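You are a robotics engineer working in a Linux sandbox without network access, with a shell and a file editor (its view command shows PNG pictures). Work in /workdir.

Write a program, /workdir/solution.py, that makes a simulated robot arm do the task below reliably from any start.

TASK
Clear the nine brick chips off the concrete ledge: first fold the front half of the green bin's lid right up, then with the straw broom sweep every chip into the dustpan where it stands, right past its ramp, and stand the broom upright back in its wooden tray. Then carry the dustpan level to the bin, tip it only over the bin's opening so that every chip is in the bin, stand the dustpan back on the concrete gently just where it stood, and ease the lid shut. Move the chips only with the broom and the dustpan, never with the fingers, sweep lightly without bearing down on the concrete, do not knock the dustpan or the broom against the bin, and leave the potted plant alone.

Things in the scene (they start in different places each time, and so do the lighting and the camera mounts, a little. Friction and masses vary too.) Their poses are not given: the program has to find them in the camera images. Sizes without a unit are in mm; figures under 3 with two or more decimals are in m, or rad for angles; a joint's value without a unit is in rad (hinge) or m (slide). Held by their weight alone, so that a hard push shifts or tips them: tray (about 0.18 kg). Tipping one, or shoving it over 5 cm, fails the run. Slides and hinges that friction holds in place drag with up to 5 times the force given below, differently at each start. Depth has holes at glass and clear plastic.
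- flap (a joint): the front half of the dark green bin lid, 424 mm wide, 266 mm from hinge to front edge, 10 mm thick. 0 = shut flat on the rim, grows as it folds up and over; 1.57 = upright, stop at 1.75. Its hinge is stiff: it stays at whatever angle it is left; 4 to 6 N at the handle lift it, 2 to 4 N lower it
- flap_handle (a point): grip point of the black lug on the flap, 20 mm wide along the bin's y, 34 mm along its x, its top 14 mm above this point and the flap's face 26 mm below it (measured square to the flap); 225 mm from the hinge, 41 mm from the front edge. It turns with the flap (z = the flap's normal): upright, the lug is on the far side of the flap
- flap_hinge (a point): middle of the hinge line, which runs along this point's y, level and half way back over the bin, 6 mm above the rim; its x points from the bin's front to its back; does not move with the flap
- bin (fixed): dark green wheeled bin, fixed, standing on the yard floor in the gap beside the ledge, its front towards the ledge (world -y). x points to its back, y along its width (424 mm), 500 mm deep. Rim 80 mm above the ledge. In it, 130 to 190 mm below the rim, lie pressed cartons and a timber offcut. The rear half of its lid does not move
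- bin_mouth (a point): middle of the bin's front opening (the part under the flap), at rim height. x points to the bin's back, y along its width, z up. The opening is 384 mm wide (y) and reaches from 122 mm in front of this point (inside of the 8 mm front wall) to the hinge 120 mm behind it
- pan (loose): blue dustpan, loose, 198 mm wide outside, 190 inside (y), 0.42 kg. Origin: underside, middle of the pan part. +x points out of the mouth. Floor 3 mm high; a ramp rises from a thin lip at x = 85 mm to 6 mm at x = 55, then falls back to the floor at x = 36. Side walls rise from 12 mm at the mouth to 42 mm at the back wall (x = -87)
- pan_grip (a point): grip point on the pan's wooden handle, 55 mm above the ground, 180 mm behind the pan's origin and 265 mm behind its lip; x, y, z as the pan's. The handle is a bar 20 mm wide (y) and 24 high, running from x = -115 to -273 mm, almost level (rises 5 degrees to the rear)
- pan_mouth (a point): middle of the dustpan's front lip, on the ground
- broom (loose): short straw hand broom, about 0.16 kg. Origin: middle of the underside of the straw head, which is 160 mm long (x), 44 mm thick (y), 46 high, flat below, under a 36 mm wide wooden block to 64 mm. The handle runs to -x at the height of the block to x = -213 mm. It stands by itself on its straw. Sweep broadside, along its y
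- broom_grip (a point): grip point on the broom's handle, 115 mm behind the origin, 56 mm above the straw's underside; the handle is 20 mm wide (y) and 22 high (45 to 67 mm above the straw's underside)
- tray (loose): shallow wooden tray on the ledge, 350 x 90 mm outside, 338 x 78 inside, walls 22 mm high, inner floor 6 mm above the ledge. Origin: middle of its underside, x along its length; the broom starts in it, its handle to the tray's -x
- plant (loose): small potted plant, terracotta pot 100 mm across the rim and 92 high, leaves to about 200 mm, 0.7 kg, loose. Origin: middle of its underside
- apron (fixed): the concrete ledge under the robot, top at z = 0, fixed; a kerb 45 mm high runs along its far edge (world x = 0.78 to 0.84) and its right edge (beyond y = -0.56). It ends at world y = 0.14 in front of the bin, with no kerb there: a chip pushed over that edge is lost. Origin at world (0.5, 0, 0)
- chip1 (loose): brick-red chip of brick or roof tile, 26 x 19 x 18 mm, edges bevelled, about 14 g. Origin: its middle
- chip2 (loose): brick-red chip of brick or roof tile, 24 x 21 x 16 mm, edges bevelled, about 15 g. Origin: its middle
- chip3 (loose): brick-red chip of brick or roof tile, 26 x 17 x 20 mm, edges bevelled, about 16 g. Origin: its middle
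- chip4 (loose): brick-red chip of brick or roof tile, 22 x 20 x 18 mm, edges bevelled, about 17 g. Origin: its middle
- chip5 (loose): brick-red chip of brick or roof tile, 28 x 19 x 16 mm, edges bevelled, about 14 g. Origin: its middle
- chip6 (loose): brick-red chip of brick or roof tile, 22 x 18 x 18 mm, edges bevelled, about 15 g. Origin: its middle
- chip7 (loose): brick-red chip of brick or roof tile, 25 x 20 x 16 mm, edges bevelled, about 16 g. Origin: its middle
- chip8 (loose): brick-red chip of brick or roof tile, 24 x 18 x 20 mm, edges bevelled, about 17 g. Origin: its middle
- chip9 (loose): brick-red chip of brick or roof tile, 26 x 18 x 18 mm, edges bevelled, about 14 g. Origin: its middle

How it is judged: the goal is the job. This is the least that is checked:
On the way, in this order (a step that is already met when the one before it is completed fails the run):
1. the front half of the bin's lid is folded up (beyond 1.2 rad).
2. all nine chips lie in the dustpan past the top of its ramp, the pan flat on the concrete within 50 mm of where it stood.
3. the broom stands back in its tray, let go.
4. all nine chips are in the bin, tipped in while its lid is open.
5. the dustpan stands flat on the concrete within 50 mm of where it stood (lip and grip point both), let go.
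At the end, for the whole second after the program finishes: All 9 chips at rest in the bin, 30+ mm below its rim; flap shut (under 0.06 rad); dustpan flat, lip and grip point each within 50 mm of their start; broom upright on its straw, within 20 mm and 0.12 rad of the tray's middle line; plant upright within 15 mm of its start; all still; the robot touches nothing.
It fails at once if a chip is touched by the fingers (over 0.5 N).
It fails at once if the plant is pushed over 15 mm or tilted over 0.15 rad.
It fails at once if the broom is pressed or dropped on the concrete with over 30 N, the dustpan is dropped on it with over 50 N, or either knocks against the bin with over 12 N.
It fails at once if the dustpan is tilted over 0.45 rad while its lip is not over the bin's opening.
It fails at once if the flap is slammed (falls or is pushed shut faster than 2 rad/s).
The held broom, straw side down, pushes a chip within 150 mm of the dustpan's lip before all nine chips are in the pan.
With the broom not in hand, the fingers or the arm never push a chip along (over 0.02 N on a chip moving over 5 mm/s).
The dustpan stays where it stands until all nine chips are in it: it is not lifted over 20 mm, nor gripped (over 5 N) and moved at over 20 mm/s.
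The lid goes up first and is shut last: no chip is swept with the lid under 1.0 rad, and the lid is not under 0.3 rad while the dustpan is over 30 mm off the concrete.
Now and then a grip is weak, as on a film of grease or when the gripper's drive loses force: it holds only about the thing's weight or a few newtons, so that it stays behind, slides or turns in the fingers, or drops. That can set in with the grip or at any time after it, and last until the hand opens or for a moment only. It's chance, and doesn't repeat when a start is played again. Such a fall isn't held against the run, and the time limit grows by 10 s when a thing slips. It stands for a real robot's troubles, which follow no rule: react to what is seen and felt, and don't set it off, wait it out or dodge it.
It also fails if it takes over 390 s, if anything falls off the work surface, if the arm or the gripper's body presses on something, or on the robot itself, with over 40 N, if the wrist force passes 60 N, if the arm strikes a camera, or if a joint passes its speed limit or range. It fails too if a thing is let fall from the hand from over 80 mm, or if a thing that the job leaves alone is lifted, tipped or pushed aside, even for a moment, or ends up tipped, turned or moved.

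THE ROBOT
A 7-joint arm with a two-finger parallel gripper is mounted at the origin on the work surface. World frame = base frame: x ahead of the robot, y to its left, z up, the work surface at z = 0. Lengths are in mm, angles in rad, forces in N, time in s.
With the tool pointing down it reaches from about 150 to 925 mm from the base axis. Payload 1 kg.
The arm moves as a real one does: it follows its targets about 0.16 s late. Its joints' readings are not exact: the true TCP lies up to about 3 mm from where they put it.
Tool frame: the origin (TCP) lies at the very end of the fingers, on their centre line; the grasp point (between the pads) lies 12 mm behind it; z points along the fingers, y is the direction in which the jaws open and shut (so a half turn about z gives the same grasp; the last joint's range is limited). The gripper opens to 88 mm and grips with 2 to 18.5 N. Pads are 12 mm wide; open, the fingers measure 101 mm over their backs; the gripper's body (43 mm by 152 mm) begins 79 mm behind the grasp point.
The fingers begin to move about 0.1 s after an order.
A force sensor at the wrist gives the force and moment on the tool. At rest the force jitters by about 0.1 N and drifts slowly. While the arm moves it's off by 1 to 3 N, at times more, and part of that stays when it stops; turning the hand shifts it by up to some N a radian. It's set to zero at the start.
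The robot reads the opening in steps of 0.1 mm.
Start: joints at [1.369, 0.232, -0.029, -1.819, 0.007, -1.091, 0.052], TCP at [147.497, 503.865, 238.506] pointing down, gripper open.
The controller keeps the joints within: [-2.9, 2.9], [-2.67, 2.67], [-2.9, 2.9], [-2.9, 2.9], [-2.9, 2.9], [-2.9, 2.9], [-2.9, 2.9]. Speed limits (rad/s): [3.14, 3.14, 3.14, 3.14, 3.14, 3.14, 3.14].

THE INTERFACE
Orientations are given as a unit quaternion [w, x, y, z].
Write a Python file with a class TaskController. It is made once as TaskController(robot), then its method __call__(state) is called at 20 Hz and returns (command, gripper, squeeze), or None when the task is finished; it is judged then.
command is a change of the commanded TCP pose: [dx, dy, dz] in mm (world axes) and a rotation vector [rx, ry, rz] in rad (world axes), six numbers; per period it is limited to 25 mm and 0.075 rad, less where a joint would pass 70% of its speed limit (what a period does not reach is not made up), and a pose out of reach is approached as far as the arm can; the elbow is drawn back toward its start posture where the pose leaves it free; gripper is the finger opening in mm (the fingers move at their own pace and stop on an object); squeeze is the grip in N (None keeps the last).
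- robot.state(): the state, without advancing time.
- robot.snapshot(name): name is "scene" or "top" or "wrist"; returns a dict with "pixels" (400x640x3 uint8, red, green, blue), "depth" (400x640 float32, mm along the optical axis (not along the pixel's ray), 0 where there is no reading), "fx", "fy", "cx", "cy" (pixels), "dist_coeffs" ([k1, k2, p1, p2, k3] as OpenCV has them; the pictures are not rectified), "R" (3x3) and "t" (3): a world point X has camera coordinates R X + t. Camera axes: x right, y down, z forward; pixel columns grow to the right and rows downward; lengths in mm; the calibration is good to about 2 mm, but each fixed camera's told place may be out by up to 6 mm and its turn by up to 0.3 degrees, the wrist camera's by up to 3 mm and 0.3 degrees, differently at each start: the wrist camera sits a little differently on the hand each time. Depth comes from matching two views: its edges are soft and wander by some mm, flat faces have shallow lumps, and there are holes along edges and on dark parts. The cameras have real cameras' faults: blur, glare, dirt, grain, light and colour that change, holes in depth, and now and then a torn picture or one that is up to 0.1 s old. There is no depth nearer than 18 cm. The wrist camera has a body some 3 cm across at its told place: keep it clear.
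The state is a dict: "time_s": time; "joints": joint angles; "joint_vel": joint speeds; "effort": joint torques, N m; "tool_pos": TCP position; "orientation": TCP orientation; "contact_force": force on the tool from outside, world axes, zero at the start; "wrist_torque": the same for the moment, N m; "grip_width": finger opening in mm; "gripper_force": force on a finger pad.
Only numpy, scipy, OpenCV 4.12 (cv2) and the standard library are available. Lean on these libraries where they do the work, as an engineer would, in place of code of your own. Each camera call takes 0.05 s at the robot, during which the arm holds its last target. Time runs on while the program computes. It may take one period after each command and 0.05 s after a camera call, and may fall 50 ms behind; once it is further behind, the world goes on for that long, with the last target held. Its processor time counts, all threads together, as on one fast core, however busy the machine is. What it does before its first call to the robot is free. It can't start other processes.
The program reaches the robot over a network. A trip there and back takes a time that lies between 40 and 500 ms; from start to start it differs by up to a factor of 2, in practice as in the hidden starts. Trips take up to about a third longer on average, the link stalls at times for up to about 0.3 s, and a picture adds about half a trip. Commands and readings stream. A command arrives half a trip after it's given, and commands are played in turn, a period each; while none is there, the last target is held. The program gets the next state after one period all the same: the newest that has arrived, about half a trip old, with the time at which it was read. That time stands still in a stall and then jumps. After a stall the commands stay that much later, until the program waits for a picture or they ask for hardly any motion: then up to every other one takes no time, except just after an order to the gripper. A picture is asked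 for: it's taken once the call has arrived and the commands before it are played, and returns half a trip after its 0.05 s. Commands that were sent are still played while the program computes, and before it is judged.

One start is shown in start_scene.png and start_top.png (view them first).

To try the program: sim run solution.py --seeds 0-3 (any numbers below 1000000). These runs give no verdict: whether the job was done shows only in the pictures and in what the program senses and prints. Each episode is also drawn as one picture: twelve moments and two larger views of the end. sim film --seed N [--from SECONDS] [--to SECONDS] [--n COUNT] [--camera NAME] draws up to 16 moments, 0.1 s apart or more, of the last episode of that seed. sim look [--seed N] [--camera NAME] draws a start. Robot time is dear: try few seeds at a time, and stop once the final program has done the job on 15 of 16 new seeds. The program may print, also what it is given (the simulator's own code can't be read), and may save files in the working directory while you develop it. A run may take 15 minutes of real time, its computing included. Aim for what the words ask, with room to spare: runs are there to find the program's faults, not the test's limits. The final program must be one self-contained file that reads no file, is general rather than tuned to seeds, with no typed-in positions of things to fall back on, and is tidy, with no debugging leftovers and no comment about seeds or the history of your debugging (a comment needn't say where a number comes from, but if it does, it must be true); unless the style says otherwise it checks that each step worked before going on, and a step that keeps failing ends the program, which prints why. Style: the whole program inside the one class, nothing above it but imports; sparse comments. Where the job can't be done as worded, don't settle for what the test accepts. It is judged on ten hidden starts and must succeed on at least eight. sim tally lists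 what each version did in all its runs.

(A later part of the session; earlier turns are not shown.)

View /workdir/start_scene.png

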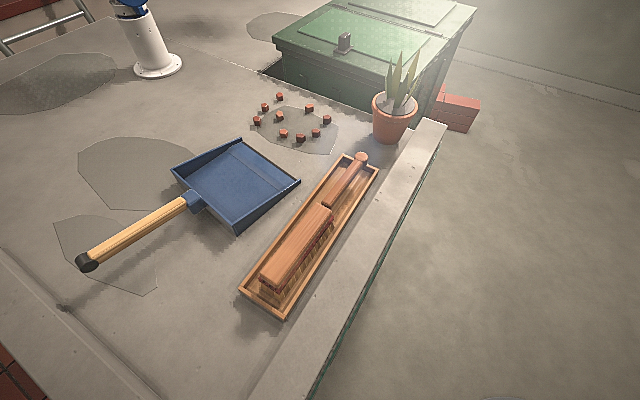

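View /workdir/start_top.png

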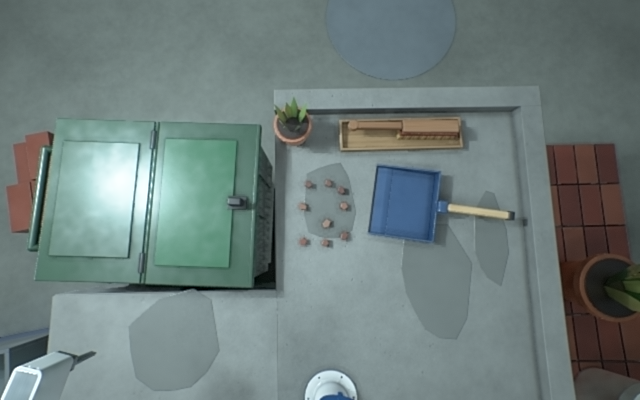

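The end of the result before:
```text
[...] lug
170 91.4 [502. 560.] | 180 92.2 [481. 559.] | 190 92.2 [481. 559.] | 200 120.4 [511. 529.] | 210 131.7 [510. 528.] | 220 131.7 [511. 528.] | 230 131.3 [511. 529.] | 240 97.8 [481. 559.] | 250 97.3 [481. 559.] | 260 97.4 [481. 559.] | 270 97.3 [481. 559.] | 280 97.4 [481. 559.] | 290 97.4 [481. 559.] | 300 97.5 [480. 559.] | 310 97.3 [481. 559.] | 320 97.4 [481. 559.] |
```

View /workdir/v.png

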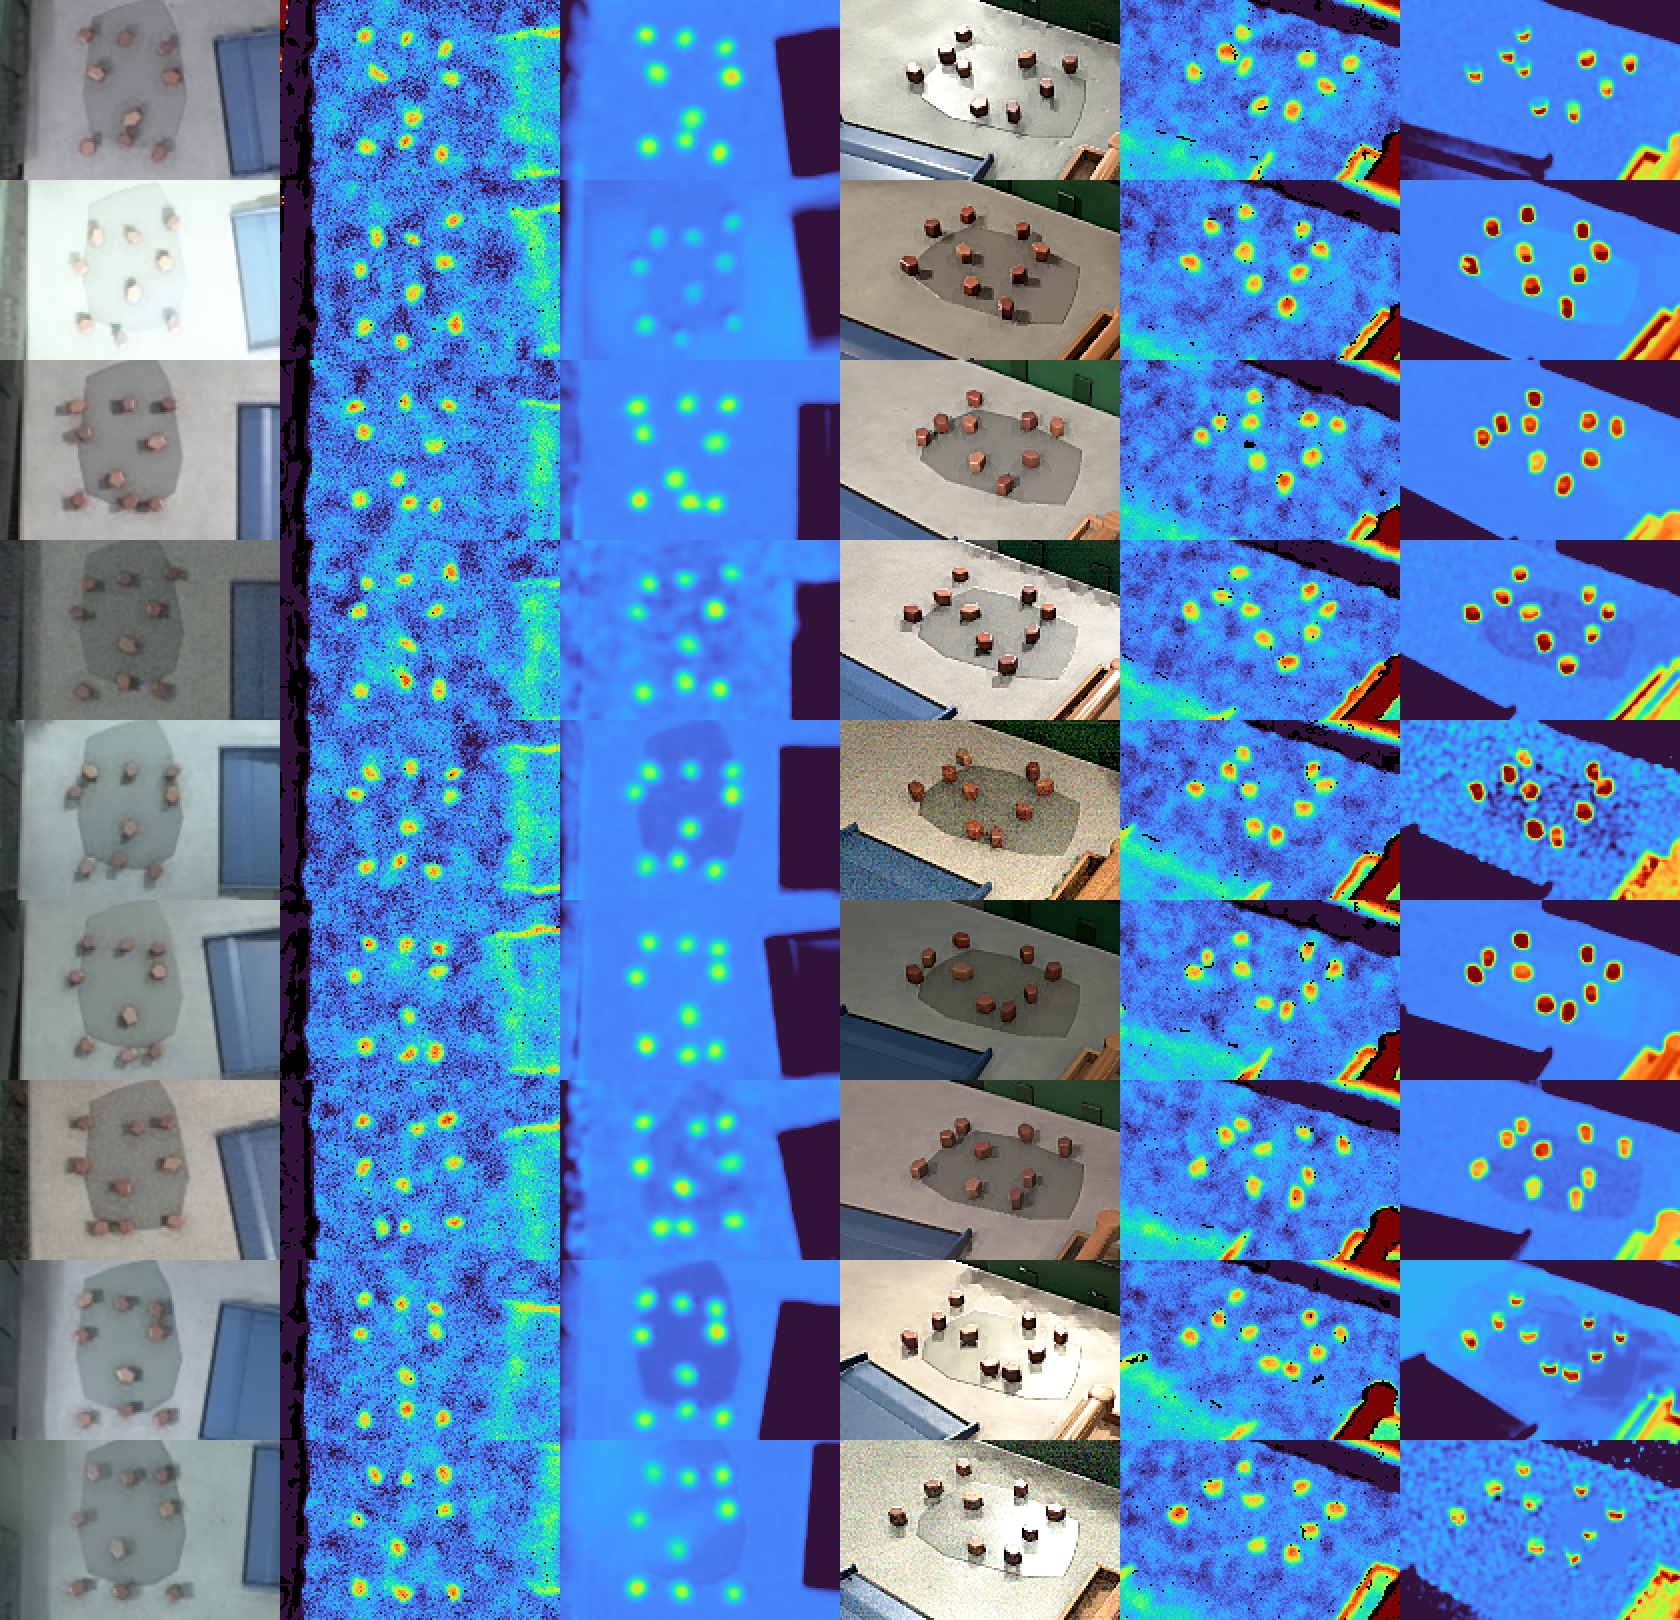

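```bash
cd /workdir; cat > solution.py <<'E'
import cv2
import numpy as np
from scipy import ndimage
from scipy.cluster.vq import kmeans2
from scipy.optimize import least_squares
from scipy.spatial import cKDTree
from scipy.spatial.transform import Rotation


class TaskController:
    """Opens the bin, sweeps the chips into the dustpan, empties it and tidies up.

    Poses are 4x4 matrices in mm. Each step is a generator that yields one command per period.
    """

    class Failed(Exception):
        pass

    class Slipped(Exception):
        pass

    DT = 0.05
    # Shapes are unions of boxes (x0, x1, y0, y1, z0, z1, slope of z along x) in the thing's frame.
    PAN = np.array([[-87, 85, -99, 99, 0, 3, 0], [-87, 85, 95, 99, 10, 27, -0.174],
                    [-87, 85, -99, -95, 10, 27, -0.174], [-89, -85, -99, 99, 0, 42, 0],
                    [-113, -87, -15, 15, 28, 54, 0], [-280, -113, -10, 10, 27, 51, -0.0875]])
    BROOM = np.array([[-80, 80, -22, 22, 0, 46, 0], [-77, 77, -18, 18, 46, 64, 0],
                      [-213, -77, -10, 10, 45, 67, 0]])
    TRAY = np.array([[-175, 175, 39, 45, 0, 22, 0], [-175, 175, -45, -39, 0, 22, 0],
                     [169, 175, -45, 45, 0, 22, 0], [-175, -169, -45, 45, 0, 22, 0]])
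    FLAP = np.array([[-266, 0, -212, 212, -5, 5, 0], [-210, -25, -165, 165, 5, 11, 0],
                     [-242, -208, -10, 10, 5, 45, 0]])
    LEDGE_EDGE, KERB_X, KERB_Y, RIM, HINGE_Z = 140, 780, -560, 80, 86
    CHIPS, CHIP_RADIUS, LIP = 9, 12, 85
    FLAP_UP, TIP = 1.64, 1.1

    def __init__(self, robot):
        self.robot = robot
        self.rays = {}
        self.shift = {name: np.zeros(3) for name in ("top", "scene", "wrist")}
        self.ground = {}
        self.opening, self.squeeze = 88.0, 18.5
        self.state = self.target = self.held = None
        self.broom_grasp = self.grasp_pose(-20, 60, 0)
        self.pan_grasp = self.grasp_pose(-130, 50, -0.45)
        self.job = self.run()

    def __call__(self, state):
        self.state = state
        if self.target is None:
            self.target = self.tool()
        try:
            command = next(self.job)
        except StopIteration:
            return None
        except self.Failed as why:
            self.say(f"giving up: {why}")
            return None
        return command, self.opening, self.squeeze

    def say(self, text):
        print(f"[{self.state['time_s']:5.1f} s] {text}")

    # ---- geometry

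    @staticmethod
    def pose(x=0.0, y=0.0, z=0.0, yaw=0.0, pitch=0.0, roll=0.0):
        T = np.eye(4)
        T[:3, :3] = Rotation.from_euler("ZYX", [yaw, pitch, roll]).as_matrix()
        T[:3, 3] = x, y, z
        return T

    def grasp_pose(self, x, z, lean):
        return self.pose(x, 0, z, pitch=lean, roll=np.pi) @ self.pose(z=12)

    def raised(self, T, height):
        return self.pose(z=height) @ T

    def flat(self, T, z=0.0):
        return self.pose(T[0, 3], T[1, 3], z, self.yaw(T))

    @staticmethod
    def yaw(T):
        return np.arctan2(T[1, 0], T[0, 0])

    @staticmethod
    def tilt(T):
        return np.arccos(min(T[2, 2], 1.0))

    @staticmethod
    def local(T, points):
        n = points.shape[-1]
        return (points - T[:n, 3]) @ T[:n, :n]

    @staticmethod
    def difference(A, B):
        return B[:3, 3] - A[:3, 3], Rotation.from_matrix(B[:3, :3] @ A[:3, :3].T).as_rotvec()

    def gap(self, A, B):
        return tuple(np.linalg.norm(d) for d in self.difference(A, B))

    @staticmethod
    def box_distance(p, x0, x1, y0, y1):
        dx = np.maximum(x0 - p[..., 0], p[..., 0] - x1)
        dy = np.maximum(y0 - p[..., 1], p[..., 1] - y1)
        return np.hypot(np.maximum(dx, 0), np.maximum(dy, 0)) + np.minimum(np.maximum(dx, dy), 0)

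    @staticmethod
    def shape_distance(shape, p):
        x, y, z = p[:, 0:1], p[:, 1:2], p[:, 2:3]
        x0, x1, y0, y1, z0, z1, slope = shape.T
        z = z - slope * x
        d = np.array([np.maximum(x0 - x, x - x1), np.maximum(y0 - y, y - y1), np.maximum(z0 - z, z - z1)])
        return (np.linalg.norm(np.maximum(d, 0), axis=0) + np.minimum(d.max(axis=0), 0)).min(axis=1)

    # ---- motion

    def tool(self):
        T = np.eye(4)
        T[:3, :3] = Rotation.from_quat(np.roll(self.state["orientation"], -1)).as_matrix()
        T[:3, 3] = self.state["tool_pos"]
        return T

    def step(self, T):
        command = np.concatenate(self.difference(self.target, T))
        self.target = T
        yield command
        if self.held is not None and self.state["grip_width"] < self.held - 6:
            self.held = None
            raise self.Slipped

    def wait(self, seconds):
        for _ in range(round(seconds / self.DT)):
            yield from self.step(self.target)

    def follow(self, pose_at, seconds):
        count = int(np.ceil(seconds / self.DT)) + 8
        ramp = np.minimum(np.arange(1, count + 1), np.arange(count, 0, -1)).clip(max=8)
        for u in np.cumsum(ramp) / ramp.sum():
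            yield from self.step(pose_at(u))

    def move(self, goal, speed=260.0, turn=1.1):
        start = self.target
        shift, spin = self.difference(start, goal)

        def pose_at(u):
            T = np.eye(4)
            T[:3, :3] = Rotation.from_rotvec(u * spin).as_matrix() @ start[:3, :3]
            T[:3, 3] = start[:3, 3] + u * shift
            return T

        yield from self.follow(pose_at, max(np.linalg.norm(shift) / speed, np.linalg.norm(spin) / turn))

    def settle(self):
        calm = 0
        for _ in range(40):
            yield from self.step(self.target)
            distance, angle = self.gap(self.tool(), self.target)
            calm = calm + 1 if distance < 1.5 and angle < 0.006 else 0
            if calm >= 3:
                return

    def rise_to(self, z, speed=200.0):
        if self.target[2, 3] < z:
            yield from self.move(self.raised(self.target, z - self.target[2, 3]), speed)

    def fingers(self, opening):
        """Sets the opening and waits until the fingers have stopped."""
        self.held, self.opening = None, opening
        widths = {self.state["time_s"]: self.state["grip_width"]}
        for _ in range(70):
            yield from self.step(self.target)
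            widths[self.state["time_s"]] = width = self.state["grip_width"]
            still = len(widths) > 5 and np.ptp(list(widths.values())[-5:]) < 0.35
            if still and (abs(width - opening) < 1.5 or (opening == 0 and self.state["gripper_force"] > 1)):
                return

    def grip(self, width, squeeze):
        self.squeeze = squeeze
        yield from self.settle()
        yield from self.fingers(0.0)
        if abs(self.state["grip_width"] - width) > 5:
            raise self.Slipped
        self.held = self.state["grip_width"]

    # ---- seeing

    def cloud(self, name):
        """World points of one depth picture, with the concrete levelled to z = 0."""
        shot = self.robot.snapshot(name)
        depth = shot["depth"]
        if name not in self.rays:
            K = np.array([[shot["fx"], 0, shot["cx"]], [0, shot["fy"], shot["cy"]], [0, 0, 1]])
            grid = np.mgrid[:depth.shape[0], :depth.shape[1]][::-1].reshape(2, -1).T.astype(np.float32)
            rays = cv2.undistortPoints(grid[:, None], K, np.asarray(shot["dist_coeffs"]))
            self.rays[name] = np.dstack([rays.reshape(*depth.shape, 2), np.ones_like(depth)])
        valid = depth > 0
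        points = (self.rays[name][valid] * depth[valid][:, None] - shot["t"]) @ shot["R"]
        points = points[points[:, 2] > -30]
        points += self.tool()[:3, :3] @ self.shift[name] if name == "wrist" else self.shift[name]
        floor = points[::11]
        floor = floor[(abs(floor[:, 2]) < 18) & self.on_ledge(floor)]
        if len(floor) > 1500:
            A = np.c_[floor[:, :2], np.ones(len(floor))]
            plane = np.array([0, 0, np.percentile(floor[:, 2], 40)])
            for tolerance in (5, 3.5, 2.5, 2) if name != "top" else (8, 5, 4):
                near = abs(A @ plane - floor[:, 2]) < tolerance
                plane = np.linalg.lstsq(A[near], floor[near, 2], rcond=None)[0]
            self.ground[name] = np.median(A @ plane)
            points[:, 2] -= points[:, :2] @ plane[:2] + plane[2]
        else:
            points[:, 2] -= self.ground.get(name, 0.0)
        return points

    def on_ledge(self, p):
        x, y = p[..., 0], p[..., 1]
        return (x > 150) & (x < self.KERB_X - 12) & (y > self.KERB_Y + 12) & (y < self.LEDGE_EDGE)

    def height_map(self, points, cell, blur):
        """Mean height on a grid over the ledge, with the cells' world x and y."""
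        edges = np.arange(100, self.KERB_X + 60, cell), np.arange(self.KERB_Y - 60, self.LEDGE_EDGE + 60, cell)
        xy = np.dstack(np.meshgrid(*edges, indexing="ij")) + cell / 2
        points = points[self.on_ledge(points)]
        index = np.ravel_multi_index(((points[:, :2] - xy[0, 0]) / cell).round().astype(int).T, xy.shape[:2])
        total, count = (cv2.GaussianBlur(np.bincount(index, w, xy[..., 0].size).reshape(xy.shape[:2])
                                         .astype(np.float32), (0, 0), blur / cell) for w in (points[:, 2], None))
        return total / (count + 0.005), xy

    def search(self, shape, points):
        """Best match of a shape's height profile anywhere on the ledge, at any heading."""
        cell, half = 5.0, 45
        heights, xy = self.height_map(points[points[:, 2] < 130], cell, 3.0)
        heights = np.pad(heights, half)
        middle = (shape[:, 0].min() + shape[:, 1].max()) / 2
        x, y = np.mgrid[-half:half + 1, -half:half + 1] * cell
        x += middle
        profile = np.max([(z1 + slope * x) * (x > x0 - 1) * (x < x1 + 1) * (y > y0 - 1) * (y < y1 + 1)
                          for x0, x1, y0, y1, _, z1, slope in shape], axis=0).astype(np.float32)
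        mask = cv2.dilate((profile > 0).astype(np.float32), np.ones((7, 7)))
        profile = cv2.GaussianBlur(profile, (0, 0), 0.8)
        best = (np.inf,)
        for degrees in range(0, 360, 4):
            turn = cv2.getRotationMatrix2D((half, half), degrees, 1)
            t, m = (cv2.warpAffine(image, turn, image.shape) for image in (profile, mask))
            cost = (cv2.matchTemplate(heights ** 2, m, cv2.TM_CCORR) + (t * t * m).sum()
                    - 2 * cv2.matchTemplate(heights, t * m, cv2.TM_CCORR))
            at = np.unravel_index(cost.argmin(), cost.shape)
            best = min(best, (cost[at], *xy[at], np.radians(degrees)))
        return self.pose(best[1], best[2], 0, best[3]) @ self.pose(-middle)

    def fit(self, shape, points, T, lowest, free=3, gates=(22, 9)):
        """Refines a pose (x, y, yaw, then z, pitch, roll); also gives the share of the shape's top that is seen."""
        points = points[(points[:, 2] > lowest) & (np.linalg.norm(points[:, :2] - T[:2, 3], axis=1) < 380)]
        scale = np.array([1, 1, 0.01, 1, 0.01, 0.02])

        def moved(v):
            x, y, yaw, z, pitch, roll = np.pad(v, (0, 6 - free)) * scale
            return self.pose(x, y, z, yaw, pitch, roll)

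        for gate in gates:
            p = self.local(T, points)
            p = p[self.box_distance(p, shape[:, 0].min(), shape[:, 1].max(),
                                    shape[:, 2].min(), shape[:, 3].max()) < gate]
            p = p[::1 + len(p) // 12000]
            p = p[self.shape_distance(shape, p) < gate]
            if len(p) < 40:
                return T, 0.0
            p = p[::1 + len(p) // 3000]
            result = least_squares(lambda v: self.shape_distance(shape, self.local(moved(v), p)), np.zeros(free),
                                   loss="soft_l1", f_scale=1.5, max_nfev=20, xtol=1e-3, ftol=1e-4)
            T = T @ moved(result.x)
        top = np.array([(x, y, z1 + slope * x) for x0, x1, y0, y1, _, z1, slope in shape
                        for x in np.arange(x0 + 2, x1, 10) for y in np.arange(y0 + 2, y1, 10)])
        top = top[(top @ T[2, :3] + T[2, 3] > lowest + 4) & (self.shape_distance(shape, top) > -1)]
        return T, np.mean(cKDTree(p).query(top)[0] < 9) if len(top) else 0.0

    def look(self, shape, T, lowest, what, camera="wrist", free=3, needed=0.45):
        """Fits a shape in fresh pictures until two of them agree."""
        yield from self.settle()
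        found = []
        for _ in range(5):
            fitted, seen = self.fit(shape, self.cloud(camera), T, lowest, free)
            if seen > needed:
                for other in found:
                    distance, angle = self.gap(fitted, other)
                    if distance < 4 and angle < 0.04:
                        return fitted
                found.append(fitted)
            yield from self.wait(0.1)
        raise self.Failed(f"cannot see the {what}")

    def viewpoint(self, T, x, z, yaw=0.0):
        return self.pose(*(self.flat(T) @ self.pose(x))[:2, 3], z, self.yaw(T) + yaw, roll=np.pi)

    def find_hinge(self, points):
        lid = points[(abs(points[:, 2] - self.HINGE_Z - 8) < 14) & (points[:, 1] > self.LEDGE_EDGE)]
        cells = (lid[:, :2] / 6).astype(int)
        cells -= cells.min(axis=0)
        image = np.zeros(cells.max(axis=0) + 1, bool)
        image[tuple(cells.T)] = True
        labels = ndimage.label(ndimage.binary_opening(ndimage.binary_closing(image), iterations=5))[0][tuple(cells.T)]
        lid = lid[labels == np.bincount(labels)[1:].argmax() + 1]
        corners = cv2.boxPoints(cv2.minAreaRect(lid[:, :2].astype(np.float32)))
        left, right = sorted(corners[np.argsort(corners[:, 1])[:2]], key=lambda c: c[0])
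        across = right - left
        return self.pose(*(left + right) / 2, self.HINGE_Z, np.arctan2(across[0], -across[1])) @ self.pose(266)

    def survey(self):
        for _ in range(4):
            top = self.cloud("top")
            self.hinge, seen_lid = self.fit(self.FLAP, top, self.find_hinge(top), self.RIM)
            self.pan, seen_pan = self.fit(self.PAN, top, self.search(self.PAN, top), 9)
            self.broom, seen_broom = self.fit(self.BROOM, top, self.raised(self.search(self.BROOM, top), 6), 40)
            plant = top[(top[:, 2] > 82) & (top[:, 2] < 230) & self.on_ledge(top)
                        & (self.local(self.hinge, top)[:, 0] < -280)][:, :2]
            yield from self.wait(0.1)
            if seen_lid > 0.7 and seen_pan > 0.3 and seen_broom > 0.35 and len(plant) > 50:
                plant = plant[np.linalg.norm(plant - np.median(plant, axis=0), axis=1) < 80]
                self.plant = np.percentile(plant, [1, 99], axis=0).mean(axis=0)
                return
        raise self.Failed("cannot find the bin, the dustpan, the broom and the plant")

    def calibrate(self):
        """Finds the wrist camera's offset from two opposite views of the dustpan, then the fixed cameras'."""
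        views = []
        for x, yaw in ((-70, 0.0), (-70, -np.pi)):
            if views:
                yield from self.move(self.viewpoint(self.pan, x, 270, yaw / 2))
            yield from self.move(self.viewpoint(self.pan, x, 270, yaw))
            views.append((yield from self.look(self.PAN, self.pan, 9, "dustpan")))
        offset = (views[0][:3, 3] - views[1][:3, 3]) / 2
        self.shift["wrist"] = self.tool()[:3, :3].T @ offset
        self.pan = self.home = self.pose(*offset) @ views[1]
        yield from self.move(self.viewpoint(self.pan, -70, 270, -np.pi / 2))

    # ---- the lid

    def lug_grasp(self, angle):
        return self.hinge @ self.pose(pitch=angle) @ self.grasp_pose(-225, 30, -0.35 - 0.35 * angle)

    def flap_angle(self, camera):
        p = self.local(self.hinge, self.cloud(camera))
        radius = np.hypot(p[:, 0], p[:, 2])
        p = p[(abs(p[:, 1]) < 180) & (radius > 70) & (radius < 235) & (p[:, 2] > -10)]
        p = p[::1 + len(p) // 500]
        angles = np.arange(-0.04, 1.8, 0.01)
        score = [np.exp(-(self.shape_distance(self.FLAP, self.local(self.pose(pitch=a), p)) / 3) ** 2).sum()
                 for a in angles]
        return angles[np.argmax(score)] if max(score) > 80 else None

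    def swing_flap(self, angle, goal, tolerance):
        for _ in range(5):
            back = self.pose(z=-120)
            yield from self.move(self.lug_grasp(angle) @ back)
            yield from self.fingers(60.0)
            yield from self.move(self.lug_grasp(angle), 120)
            try:
                yield from self.grip(20, 18.5)
                yield from self.follow(lambda u: self.lug_grasp(angle + u * (goal - angle)),
                                       abs(goal - angle) / 0.3)
                yield from self.settle()
            except self.Slipped:
                self.say("the lug slipped out of the fingers")
            yield from self.fingers(60.0)
            yield from self.move(self.target @ back, 160)
            yield from self.settle()
            for camera in ("wrist", "top", "wrist", "scene"):
                angle = self.flap_angle(camera)
                if angle is not None:
                    break
            else:
                raise self.Failed("cannot see the flap")
            self.say(f"flap at {angle:.2f} rad")
            if abs(angle - goal) < tolerance:
                return angle
        raise self.Failed("the flap does not follow the hand")

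    def open_lid(self):
        yield from self.move(self.viewpoint(self.hinge, -270, 300))
        self.hinge = yield from self.look(self.FLAP, self.hinge, self.RIM + 3, "lid", needed=0.25)
        self.flap = yield from self.swing_flap(0.0, self.FLAP_UP, 0.09)
        yield from self.move(self.viewpoint(self.hinge, 60, 430))
        yield from self.move(self.viewpoint(self.hinge, -130, 420))

    def shut_lid(self):
        yield from self.rise_to(150)
        yield from self.move(self.viewpoint(self.hinge, -130, 420))
        yield from self.move(self.viewpoint(self.hinge, 60, 430))
        yield from self.swing_flap(self.flap, 0.0, 0.03)

    # ---- the chips

    def find_chips(self, points, hidden=None):
        """Middles of the chips; a heap counts as many as its area holds."""
        heights, xy = self.height_map(points[points[:, 2] < 60], 2.0, 2.5)
        p = self.local(self.pan, xy)
        heights = heights - (abs(p[..., 1]) < 99) * np.interp(p[..., 0], [-90, -87, 36, 55, 85], [0, 3, 3, 6, 0])
        free = self.on_ledge(xy) & (xy[..., 1] < self.LEDGE_EDGE - 4) & (xy[..., 0] > 200)
        for x0, x1, y0, y1 in self.PAN[1:, :4]:
            free &= self.box_distance(p, x0, x1 - 5, y0, y1) > (5 if y1 - y0 < 5 else 14)
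        free &= self.box_distance(self.local(self.tray, xy), -175, 175, -45, 45) > 12
        free &= np.linalg.norm(xy - self.plant, axis=2) > 68
        if hidden is not None:
            free &= self.box_distance(self.local(hidden, xy), -213, 80, -30, 30) > 22
        labels, count = ndimage.label(cv2.morphologyEx((free & (heights > 8)).astype(np.uint8), cv2.MORPH_OPEN,
                                                       cv2.getStructuringElement(cv2.MORPH_ELLIPSE, (5, 5))))
        chips = []
        for label in range(1, count + 1):
            blob = labels == label
            cells = xy[blob]
            if len(cells) > 25 and heights[blob].max() > 10:
                chips.extend(kmeans2(cells, max(1, round(len(cells) * 4 / 480)), minit="++", seed=0)[0])
        return np.array(chips).reshape(-1, 2)

    def strays(self, chips):
        p = self.local(self.pan, chips)
        return chips[self.box_distance(p, -90, 36, -97, 97) > 0]

    def clearance(self, xy, yaw, in_pan=False):
        """Least room between the lowered broom, or the hand on it, and the things around, for each place."""
        def world(points):
            c, s = np.cos(yaw), np.sin(yaw)
            return xy[..., None, :] + np.array(points) @ np.array([[c, s], [-s, c]])

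        head = world([(x, y) for x in range(-80, 81, 20) for y in (-22, 22)])
        handle = world([(x, 0) for x in range(-205, -80, 25)])
        hand = world([(-20, -76), (-20, 76), (50, 0)])
        bin_box, tray_box, pan_box = (-252, 250, -212, 212), (-175, 175, -45, 45), (-89, 85, -99, 99)
        room = [self.box_distance(self.local(self.hinge, head), *bin_box) - 12,
                self.box_distance(self.local(self.hinge, handle), *bin_box) - 28,
                self.box_distance(self.local(self.tray, head), *tray_box) - 8,
                self.box_distance(self.local(self.pan, handle), -285, -87, -15, 15) - 25,
                self.box_distance(self.local(self.pan, head), -285, -87, -15, 15) - 10,
                np.linalg.norm(head - self.plant, axis=-1) - 68,
                np.linalg.norm(handle - self.plant, axis=-1) - 80,
                np.linalg.norm(hand - self.plant, axis=-1) - 95,
                np.linalg.norm(handle, axis=-1) - 120, self.KERB_X - 20 - handle[..., 0]]
        if not in_pan:
            room.append(self.box_distance(self.local(self.pan, head), *pan_box) - 8)
        return np.min([r.min(axis=-1) for r in room], axis=0)

    def scatter(self, chips):
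        """How badly chips lie for a straight stroke into the dustpan."""
        p = self.local(self.pan, chips)
        aside = np.maximum(abs(p[..., 1]) - 45, 0)
        cornered = np.minimum(aside / 25, 1) * np.maximum(self.LIP + 45 - p[..., 0], 0)
        brink = np.maximum(chips[..., 1] - (self.LEDGE_EDGE - 70), 0)
        return (aside + 2 * cornered + 3 * brink).sum(axis=-1)

    def plan_gather(self, chips):
        """The broadside stroke that brings the chips best in line with the mouth: yaw, start and end, or None."""
        r, best = self.CHIP_RADIUS, (self.scatter(chips) - 8, None)
        for yaw in np.arange(-1.6, 2.01, 0.15):
            along = np.array([np.cos(yaw), np.sin(yaw)])
            for ahead in (np.array([along[1], -along[0]]), np.array([-along[1], along[0]])):
                order = np.argsort(chips @ ahead)
                depth, side = chips[order] @ ahead, chips[order] @ along
                lanes = np.arange(side.min() - 70, side.max() + 71, 10)
                travel = np.arange(0, 200, 8)
                off = abs(side - lanes[:, None])
                for face in depth[np.r_[True, np.diff(depth) > 60]] - r - 12:
                    under = (off < 80 + r + 8) & (depth > face - 44 - r - 10) & (depth < face + r + 8)
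                    places = lanes[:, None, None] * along + (face - 22 + travel)[:, None] * ahead
                    allowed = np.minimum.accumulate(self.clearance(places, yaw), axis=1) > 0
                    allowed &= ~under.any(axis=1)[:, None]
                    if not allowed.any():
                        continue
                    swept = (off < 80 + r) & (depth > face)
                    pushed = np.where(swept[:, None], np.maximum(depth, (face + travel + r)[:, None]), depth)
                    for j in range(len(depth)):
                        for i in np.flatnonzero(abs(side[:j] - side[j]) < 1.7 * r):
                            behind = np.where(pushed[..., i] > depth[i], pushed[..., i] + 1.8 * r, -np.inf)
                            pushed[..., j] = np.maximum(pushed[..., j], behind)
                    after = pushed[..., None] * ahead + side[:, None] * along
                    moved = pushed - depth
                    p = self.local(self.pan, after)
                    hits = (self.box_distance(p, -89, self.LIP, -99, 99) < r + 4) & (moved > 0)
                    allowed &= ~np.maximum.accumulate(hits.any(axis=2), axis=1)
                    grazed = (np.clip((off - 58) / 14, 0, 2) * swept)[:, None] * moved
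                    cost = self.scatter(after) + 0.6 * grazed.sum(axis=2) + 0.03 * moved.sum(axis=2)
                    cost[~allowed] = np.inf
                    lane, end = np.unravel_index(cost.argmin(), cost.shape)
                    if cost[lane, end] < best[0]:
                        best = cost[lane, end], (yaw, places[lane, 0], places[lane, end])
        return best[1]

    # ---- the broom

    def carry(self, T, speed=220.0, turn=1.0):
        yield from self.move(T @ self.grasp, speed, turn)

    def carried(self):
        return self.target @ np.linalg.inv(self.grasp)

    def take_broom(self):
        self.opening = 70.0
        yield from self.move(self.viewpoint(self.broom, -45, 250))
        self.broom = yield from self.look(self.BROOM, self.broom, 40, "broom")
        if self.tray is None:
            guess = self.flat(self.broom) @ self.pose(-66)
            self.tray = yield from self.look(self.TRAY, guess, 12, "tray", needed=0.3)
            self.broom_home = self.tray @ self.pose(self.local(self.tray, self.broom[:3, 3])[0], 0, 6)
        self.grasp = self.broom_grasp
        yield from self.carry(self.raised(self.broom, 40))
        yield from self.carry(self.broom, 80)
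        yield from self.grip(36, 14)
        yield from self.carry(self.raised(self.broom, 55), 100)

    def park(self, chips):
        """Holds the broom low on the robot's side of the chips, out of the fixed cameras' way."""
        x = max(min(chips[:, 0].min(initial=1e3), self.pan[0, 3] - 90) - 105, 230)
        yield from self.carry(self.pose(x, (self.pan @ self.pose(self.LIP + 90))[1, 3], 45, np.pi / 2))
        yield from self.settle()

    def stroke(self, start, glide):
        yield from self.carry(self.flat(start, 48))
        yield from self.carry(start, 70)
        yield from glide
        yield from self.carry(self.flat(self.carried(), 48), 100)

    def gather(self, yaw, start, end):
        def glide():
            yield from self.carry(self.pose(*end, 4, yaw), 60)
            yield from self.carry(self.pose(*(end + 6 * (start - end) / np.linalg.norm(start - end)), 6, yaw), 60)

        yield from self.stroke(self.pose(*start, 4, yaw), glide())

    def sweep_in(self, strays):
        p = self.local(self.pan, strays)
        p = p[abs(p[:, 1]) < 95]
        lane = np.clip((p[:, 1].min() + p[:, 1].max()) / 2, -7, 7)

        def broom_at(face):
            lift = np.interp(face, [58, 95], [9.5, 4])
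            return self.pan @ self.pose(face + 22, lane, lift, -np.pi / 2)

        first, last = max(p[:, 0].max() + self.CHIP_RADIUS + 14, 70), 12

        def glide():
            yield from self.follow(lambda u: broom_at(first + u * (last - first)) @ self.grasp, (first - last) / 50)
            yield from self.carry(self.raised(broom_at(last + 8), 3), 60)

        yield from self.stroke(broom_at(first), glide())

    def sweep(self):
        yield from self.take_broom()
        yield from self.carry(self.pan @ self.pose(self.LIP + 30, 0, 60, -np.pi / 2))
        chips = np.zeros((0, 2))
        for _ in range(12):
            yield from self.park(chips)
            scene, top = self.cloud("scene"), self.cloud("top")
            if not self.shift["scene"].any():
                for name, points in (("scene", scene), ("top", top)):
                    self.shift[name] = self.pan[:3, 3] - self.fit(self.PAN, points, self.pan, 9)[0][:3, 3]
                    points += self.shift[name]
            self.pan = self.fit(self.PAN, scene, self.pan, 9)[0]
            chips = self.find_chips(np.vstack([scene, top]), self.carried())
            strays = self.strays(chips)
            self.say(f"{len(chips)} chips seen, {len(strays)} not in the dustpan")
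            if not len(strays):
                break
            p = self.local(self.pan, strays)
            outside = strays[self.box_distance(p, -90, self.LIP + 10, -92, 92) > 0]
            plan = None
            if len(outside) and abs(self.local(self.pan, outside)[:, 1]).max() > 60:
                plan = self.plan_gather(outside)
            yield from self.gather(*plan) if plan else self.sweep_in(strays)
        yield from self.carry(self.pan @ self.pose(self.LIP + 30, 0, 60, -np.pi / 2))
        yield from self.carry(self.raised(self.broom_home, 55))
        yield from self.carry(self.raised(self.broom_home, 8), 80)
        yield from self.carry(self.broom_home, 20)
        yield from self.settle()
        yield from self.fingers(70.0)
        yield from self.rise_to(200)

    # ---- the dustpan

    def empty_pan(self):
        yield from self.move(self.viewpoint(self.pan, -20, 260))
        self.pan = yield from self.look(self.PAN, self.pan, 9, "dustpan")
        chips = self.find_chips(self.cloud("wrist"))
        self.say(f"{len(chips)} chips seen, {len(self.strays(chips))} not in the dustpan")
        self.grasp = self.pan_grasp
        yield from self.fingers(60.0)
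        yield from self.move(self.pan @ self.grasp @ self.pose(z=-60))
        yield from self.carry(self.pan, 80)
        yield from self.grip(20, 18.5)
        yield from self.carry(self.raised(self.pan, 25), 40)
        yield from self.settle()
        self.cloud("scene"), self.cloud("wrist")
        lip = self.flat(self.hinge) @ self.pose(-145, 0, self.RIM + 28)
        over = lip @ self.pose(-self.LIP)
        before = self.flat(over @ self.pose(-165), 25)
        yield from self.carry(before, 120)
        yield from self.carry(self.flat(before, over[2, 3]), 80)
        yield from self.settle()
        self.cloud("scene"), self.cloud("wrist")
        yield from self.carry(over, 120)

        def tipped(angle):
            return lip @ self.pose(z=-25 * angle, pitch=angle) @ self.pose(-self.LIP) @ self.grasp

        yield from self.follow(lambda u: tipped(u * self.TIP), self.TIP / 0.45)
        yield from self.wait(1.5)
        self.cloud("top"), self.cloud("wrist")
        yield from self.follow(lambda u: tipped((1 - u) * self.TIP), self.TIP / 0.6)
        yield from self.settle()
        self.cloud("scene"), self.cloud("wrist")
        yield from self.carry(self.flat(before, over[2, 3]), 150)
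        yield from self.carry(before, 100)
        yield from self.carry(self.raised(self.home, 25), 150)
        yield from self.carry(self.home, 20)
        yield from self.settle()
        yield from self.fingers(60.0)
        yield from self.move(self.target @ self.pose(z=-80))

    def run(self):
        self.tray = None
        yield from self.survey()
        yield from self.move(self.viewpoint(self.hinge, -400, 290))
        yield from self.calibrate()
        yield from self.open_lid()
        yield from self.move(self.viewpoint(self.pan, 0, 280, -np.pi / 2))
        yield from self.sweep()
        yield from self.empty_pan()
        yield from self.shut_lid()
        self.say("done")
E
cat > wrap.txt <<'E'


import pickle, os, sys, time, traceback
_Base = TaskController
class _Spy:
    def __init__(s, r, c): s.r, s.c = r, c
    def state(s): return s.r.state()
    def snapshot(s, n):
        d = s.r.snapshot(n)
        s.c._shots.append(dict(d, name=n, st=s.c.state, depth=d['depth'].astype(np.float32), pixels=cv2.imencode('.jpg', d['pixels'])[1] if False else d['pixels'], vars={k: (v.copy() if hasattr(v,'copy') else v) for k, v in vars(s.c).items() if k in ('pan','broom','hinge','tray','plant','target','grasp','home')}, shift={k:v.copy() for k,v in s.c.shift.items()}))
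        return d
class TaskController(_Base):
    def __init__(s, robot):
        s._shots, s._log, s._said = [], [], []
        _Base.__init__(s, _Spy(robot, s))
    def say(s, t):
        s._said.append((s.state['time_s'], t)); _Base.say(s, t)
    def __call__(s, st):
        try:
            out = _Base.__call__(s, st)
        except Exception:
            print(traceback.format_exc()); out = None
        g = s.job; names = []
        while g is not None and hasattr(g, 'gi_code'):
            names.append(g.gi_code.co_name); g = g.gi_yieldfrom
        s._log.append((st, s.target, s.opening, '/'.join(names)))
        if not hasattr(s, '_f'):
            s._name = '/workdir/runs/r%d_%d.pkl' % (time.time(), os.getpid()); s._f = open(s._name, 'wb'); print(s._name)
        if out is None or len(s._log) >= 20 or s._shots:
            pickle.dump((s._log, s._shots, s._said), s._f); s._f.flush(); s._log, s._shots, s._said = [], [], []
        return out
E
mkdir -p runs
cat > t1.py <<'E'
import pickle,glob,time,numpy as np
from solution import *
np.set_printoptions(precision=2,suppress=True,linewidth=170)
class Rb:
    def snapshot(s,n):
        d=s.o[s.k if n=='wrist' else n];return d[0] if isinstance(d,list) else d
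def show(c,T): return np.r_[T[:3,3].round(1),round(c.yaw(T),3)].tolist()
for f in sorted(glob.glob('data/*.pkl')):
    r=Rb();r.o=pickle.load(open(f,'rb'));c=TaskController(r)
    c.state=dict(time_s=0,orientation=np.array([0,1.,0,0]),tool_pos=np.zeros(3),grip_width=88);c.target=c.tool()
    t=time.process_time();n=len(list(c.survey()));t=time.process_time()-t
    print(f,n,round(t,2),show(c,c.hinge),show(c,c.pan),show(c,c.broom),c.plant)
    c.tray=c.flat(c.broom)@c.pose(-66)
    sc,tp=c.cloud('scene'),c.cloud('top')
    P,s=c.fit(c.PAN,sc,c.pan,9);sc+=c.pan[:3,3]-P[:3,3]
    ch=c.find_chips(np.vstack([sc,tp]));t=time.process_time();pl=c.plan_gather(ch)
    print('   scene',show(c,P),round(s,2),c.fit(c.PAN,tp,c.pan,9)[1].round(2),c.fit(c.BROOM,tp,c.broom,40)[1].round(2),len(ch),len(c.find_chips(sc)),len(c.find_chips(tp)),np.sort(c.local(c.pan,ch)[:,1]).round(),pl,round(time.process_time()-t,2))
    if 'lug' in r.o:
        for k,S,T,lo in (('lug',c.FLAP,c.hinge,83),('pan',c.PAN,c.pan,9),('pan2',c.PAN,c.pan,9),('broom',c.BROOM,c.broom,40),('broom',c.TRAY,c.tray,12)):
            r.k=k;t=time.process_time();P,s=c.fit(S,c.cloud('wrist'),T,lo);print('     ',k,show(c,P),round(s,2),round(time.process_time()-t,2))
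        r.k='chips';w=c.find_chips(c.cloud('wrist'));print(len(w),(w-ch[cKDTree(ch).query(w)[1]]).T.round())
E
OMP_NUM_THREADS=1 python3 t1.py
```

```text
data/e1_1444.pkl 2 0.32 [545.6, 474.5, 86.0, 1.653] [474.7, -208.1, 0.0, 1.563] [700.2, -280.8, 6.0, -1.589] [714.15  95.55]
   scene [478.6, -216.5, 0.0, 1.553] 1.0 0.67 0.84 9 23 11 [-87. -78. -77. -51. -31.  23.  53.  53.  58.] (np.float64(1.549999999999998), array([609.53,  13.01]), array([553.54,  14.18])) 0.27
      lug [545.9, 459.2, 86.0, 1.656] 0.59 0.09
      pan [478.1, -214.7, 0.0, 1.554] 0.92 0.06
      pan2 [478.4, -217.9, 0.0, 1.56] 0.92 0.07
      broom [707.9, -286.5, 6.0, -1.57] 0.59 0.05
      broom [714.2, -220.3, 0.0, -1.577] 0.69 0.05
13 [[ -22.  -45.    2.    2.    4.   15.    4.    2.   -3.    3.    3.    3.    5.]
 [-264. -265.   -6.   -5.   -5. -266.   -9.   -7. -277.   -4.   -5.   -8.   -5.]]
data/e2_1446.pkl 2 0.34 [531.1, 441.2, 86.0, 1.579] [484.3, -227.9, 0.0, 1.728] [701.9, -294.2, 6.0, -1.598] [718.78  84.72]
   scene [481.9, -227.8, 0.0, 1.73] 1.0 0.63 0.82 9 24 11 [-129. -123.  -98.  -90.  -72.  -19.   22.   22.   48.] (np.float64(1.549999999999998), array([618.14,  -4.71]), array([514.16,  -2.54])) 0.28
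      lug [528.7, 438.6, 86.0, 1.587] 0.66 0.09
      pan [485.2, -226.0, 0.0, 1.725] 0.92 0.06
      pan2 [485.9, -226.6, 0.0, 1.728] 0.73 0.07
      broom [702.0, -286.9, 6.0, -1.605] 0.59 0.07
      broom [709.6, -222.5, 0.0, -1.607] 0.69 0.07
10 [[ -19.    1.    2.    1.   -0.   -2.    1.   -0.   -1.    1.]
 [-270.    3.    3.    0.   -1.    4.    1.    1.    2.    2.]]
data/e3_1443.pkl 2 0.32 [541.2, 448.9, 86.0, 1.487] [491.9, -224.4, 0.0, 1.61] [722.9, -263.8, 6.0, -1.64] [726.32  92.53]
   scene [481.7, -222.7, 0.0, 1.617] 1.0 0.67 0.81 9 23 10 [-101.  -98.  -77.  -39.  -37.    6.   51.   53.   63.] (np.float64(1.699999999999998), array([635.41,   6.41]), array([556.08,  -3.9 ])) 0.27
      lug [536.3, 438.0, 86.0, 1.503] 0.66 0.1
      pan [482.6, -223.2, 0.0, 1.613] 0.93 0.07
      pan2 [487.2, -224.5, 0.0, 1.617] 0.82 0.08
      broom [715.3, -261.0, 6.0, -1.647] 0.64 0.05
      broom [714.9, -200.9, 0.0, -1.63] 0.72 0.06
16 [[ -41.  -41.  -42.  -41.  -41.  -41.    5.   -9.   -8.   -8.   -9.  -10.   -9.   -9.   -8.   -7.]
 [-208. -148. -276. -240. -176. -116. -282.   -3.   -2.    1.   -1.    1.   -1.   -2.    1.   -1.]]
data/e4_1442.pkl 2 0.29 [570.3, 451.1, 86.0, 1.501] [478.5, -217.7, 0.0, 1.533] [709.1, -303.3, 6.0, -1.621] [723.16  93.06]
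   scene [482.9, -219.2, 0.0, 1.526] 1.0 0.59 0.82 9 23 11 [-82. -79. -72. -34. -30.  20.  60.  65.  77.] (np.float64(1.549999999999998), array([615.72,  -4.17]), array([559.73,  -3.01])) 0.31
      lug [570.3, 446.3, 86.0, 1.498] 0.65 0.09
      pan [484.7, -216.3, 0.0, 1.529] 0.93 0.07
      pan2 [485.7, -216.7, 0.0, 1.531] 0.92 0.07
      broom [715.9, -292.8, 6.0, -1.599] 0.58 0.07
      broom [715.9, -225.0, 0.0, -1.605] 0.69 0.07
12 [[ -34.    5.    3.    5.    4.    3.  -41.    6.    7.    7.    5.    5.]
 [-278.    3. -280.    2.    2.    1. -265.    1.    2.    2.    3.    3.]]
data/g0.pkl 2 0.35 [562.6, 445.6, 86.0, 1.486] [512.1, -253.3, 0.0, 1.465] [731.1, -260.7, 6.0, -1.597] [726.06  87.62]
   scene [503.3, -256.3, 0.0, 1.459] 1.0 0.67 0.83 11 25 11 [-142. -139.  -43.  -36.  -34.    5.   30.   63.  116.  122.  123.] (np.float64(0.9499999999999984), array([351.97,  44.66]), array([482.12, -48.41])) 0.38
data/g_5371.pkl 2 0.33 [577.1, 442.6, 86.0, 1.503] [492.3, -220.2, 0.0, 1.715] [725.1, -306.1, 6.0, -1.541] [720.38  86.16]
   scene [493.7, -217.9, 0.0, 1.718] 1.0 0.59 0.85 9 20 11 [-125. -115.  -92.  -70.  -51.   -0.   30.   32.   53.] (np.float64(1.549999999999998), array([622.04,  -0.9 ]), array([526.06,   1.1 ])) 0.28
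data/g_5376.pkl 2 0.3 [521.3, 450.3, 86.0, 1.486] [492.2, -241.8, 0.0, 1.682] [701.9, -268.9, 6.0, -1.619] [715.8   89.52]
   scene [491.2, -246.8, 0.0, 1.673] 1.0 0.6 0.83 9 24 10 [-98. -89. -82. -47. -42.  -3.  37.  45.  61.] (np.float64(1.549999999999998), array([618.4 ,  -5.07]), array([538.42,  -3.41])) 0.31
data/g_5377.pkl 2 0.29 [534.4, 467.7, 86.0, 1.51] [467.7, -239.9, 0.0, 1.542] [714.8, -307.1, 6.0, -1.612] [719.62  95.3 ]
   scene [467.2, -245.0, 0.0, 1.553] 1.0 0.67 0.79 9 22 10 [-91. -91. -83. -48. -34.  15.  45.  48.  49.] (np.float64(1.549999999999998), array([612.08,   1.82]), array([548.1 ,   3.15])) 0.3
data/g_5381.pkl 2 0.3 [572.5, 466.0, 86.0, 1.521] [468.3, -232.0, 0.0, 1.531] [718.3, -263.3, 6.0, -1.6] [723.01  87.43]
   scene [461.2, -233.0, 0.0, 1.537] 1.0 0.63 0.8 9 30 10 [-104.  -94.  -87.  -52.  -46.   -3.   47.   60.   64.] (np.float64(1.549999999999998), array([626.51,  -3.64]), array([554.53,  -2.14])) 0.27
data/g_5786.pkl 2 0.28 [560.0, 454.1, 86.0, 1.65] [495.2, -216.3, 0.0, 1.58] [719.1, -273.6, 6.0, -1.572] [718.14  94.69]
   scene [491.9, -219.0, 0.0, 1.574] 1.0 0.63 0.82 9 22 11 [-65. -61. -59. -30. -29.  17.  63.  72.  77.] (np.float64(1.549999999999998), array([371.21,   2.52]), array([419.2 ,   1.53])) 0.29
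data/g_5789.pkl 2 0.32 [559.2, 463.4, 86.0, 1.481] [491.9, -205.4, 0.0, 1.693] [721.8, -301.2, 6.0, -1.575] [719.73  88.26]
   scene [490.1, -210.0, 0.0, 1.699] 1.0 0.64 0.82 9 18 11 [-107.  -97.  -86.  -60.  -54.    1.   37.   56.   56.] (np.float64(1.549999999999998), array([613.57,  14.09]), array([541.59,  15.59])) 0.3
data/g_5792.pkl 2 0.31 [548.6, 446.7, 86.0, 1.543] [465.7, -224.6, 0.0, 1.726] [718.5, -304.8, 6.0, -1.511] [719.25  80.88]
   scene [469.9, -220.2, 0.0, 1.735] 1.0 0.66 0.87 9 22 11 [-147. -127. -124.  -83.  -69.  -49.    3.    9.   14.] (np.float64(1.549999999999998), array([614.88,   4.39]), array([502.9 ,   6.72])) 0.28
data/g_5795.pkl 2 0.34 [558.6, 448.9, 86.0, 1.556] [459.1, -201.5, 0.0, 1.42] [697.8, -287.9, 6.0, -1.563] [714.76  93.7 ]
   scene [464.8, -203.4, 0.0, 1.414] 1.0 0.67 0.81 9 24 11 [-72. -72. -70. -41. -20.  26.  72.  76.  96.] (np.float64(1.549999999999998), array([353.85,   0.44]), array([417.83,  -0.89])) 0.27
data/g_6198.pkl 2 0.3 [543.0, 461.2, 86.0, 1.503] [512.4, -210.9, 0.0, 1.412] [715.4, -278.0, 6.0, -1.547] [723.59  91.55]
   scene [510.2, -211.9, 0.0, 1.405] 1.0 0.64 0.82 9 18 11 [-32. -13. -11.   1.  40.  62. 126. 126. 127.] (np.float64(1.549999999999998), array([366.79,  12.  ]), array([478.77,   9.67])) 0.3
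data/g_6201.pkl 2 0.36 [547.6, 468.8, 86.0, 1.489] [488.0, -221.3, 0.0, 1.627] [724.5, -257.6, 6.0, -1.564] [723.21  92.78]
   scene [478.2, -224.5, 0.0, 1.61] 1.0 0.61 0.87 9 25 11 [-97. -90. -85. -54. -44.   3.  49.  59.  64.] (np.float64(1.549999999999998), array([615.03,   5.63]), array([551.05,   6.96])) 0.27
data/g_6204.pkl 2 0.31 [533.2, 449.2, 86.0, 1.574] [476.7, -254.9, 0.0, 1.677] [716.3, -317.6, 6.0, -1.548] [723.87  80.89]
   scene [476.4, -257.3, 0.0, 1.671] 1.0 0.63 0.82 8 22 8 [-118. -116.  -96.  -68.  -26.   25.   36.   36.] (np.float64(1.2499999999999982), array([631.95, -40.25]), array([502.89,   2.64])) 0.3
data/g_6207.pkl 2 0.3 [568.1, 460.9, 86.0, 1.497] [518.3, -238.7, 0.0, 1.644] [717.2, -258.7, 6.0, -1.605] [721.84  91.54]
   scene [513.4, -246.2, 0.0, 1.635] 1.0 0.68 0.82 9 17 10 [-77. -62. -57. -30. -13.  34.  69.  70.  82.] (np.float64(1.699999999999998), array([370.41,  -2.5 ]), array([425.94,   4.72])) 0.25
```

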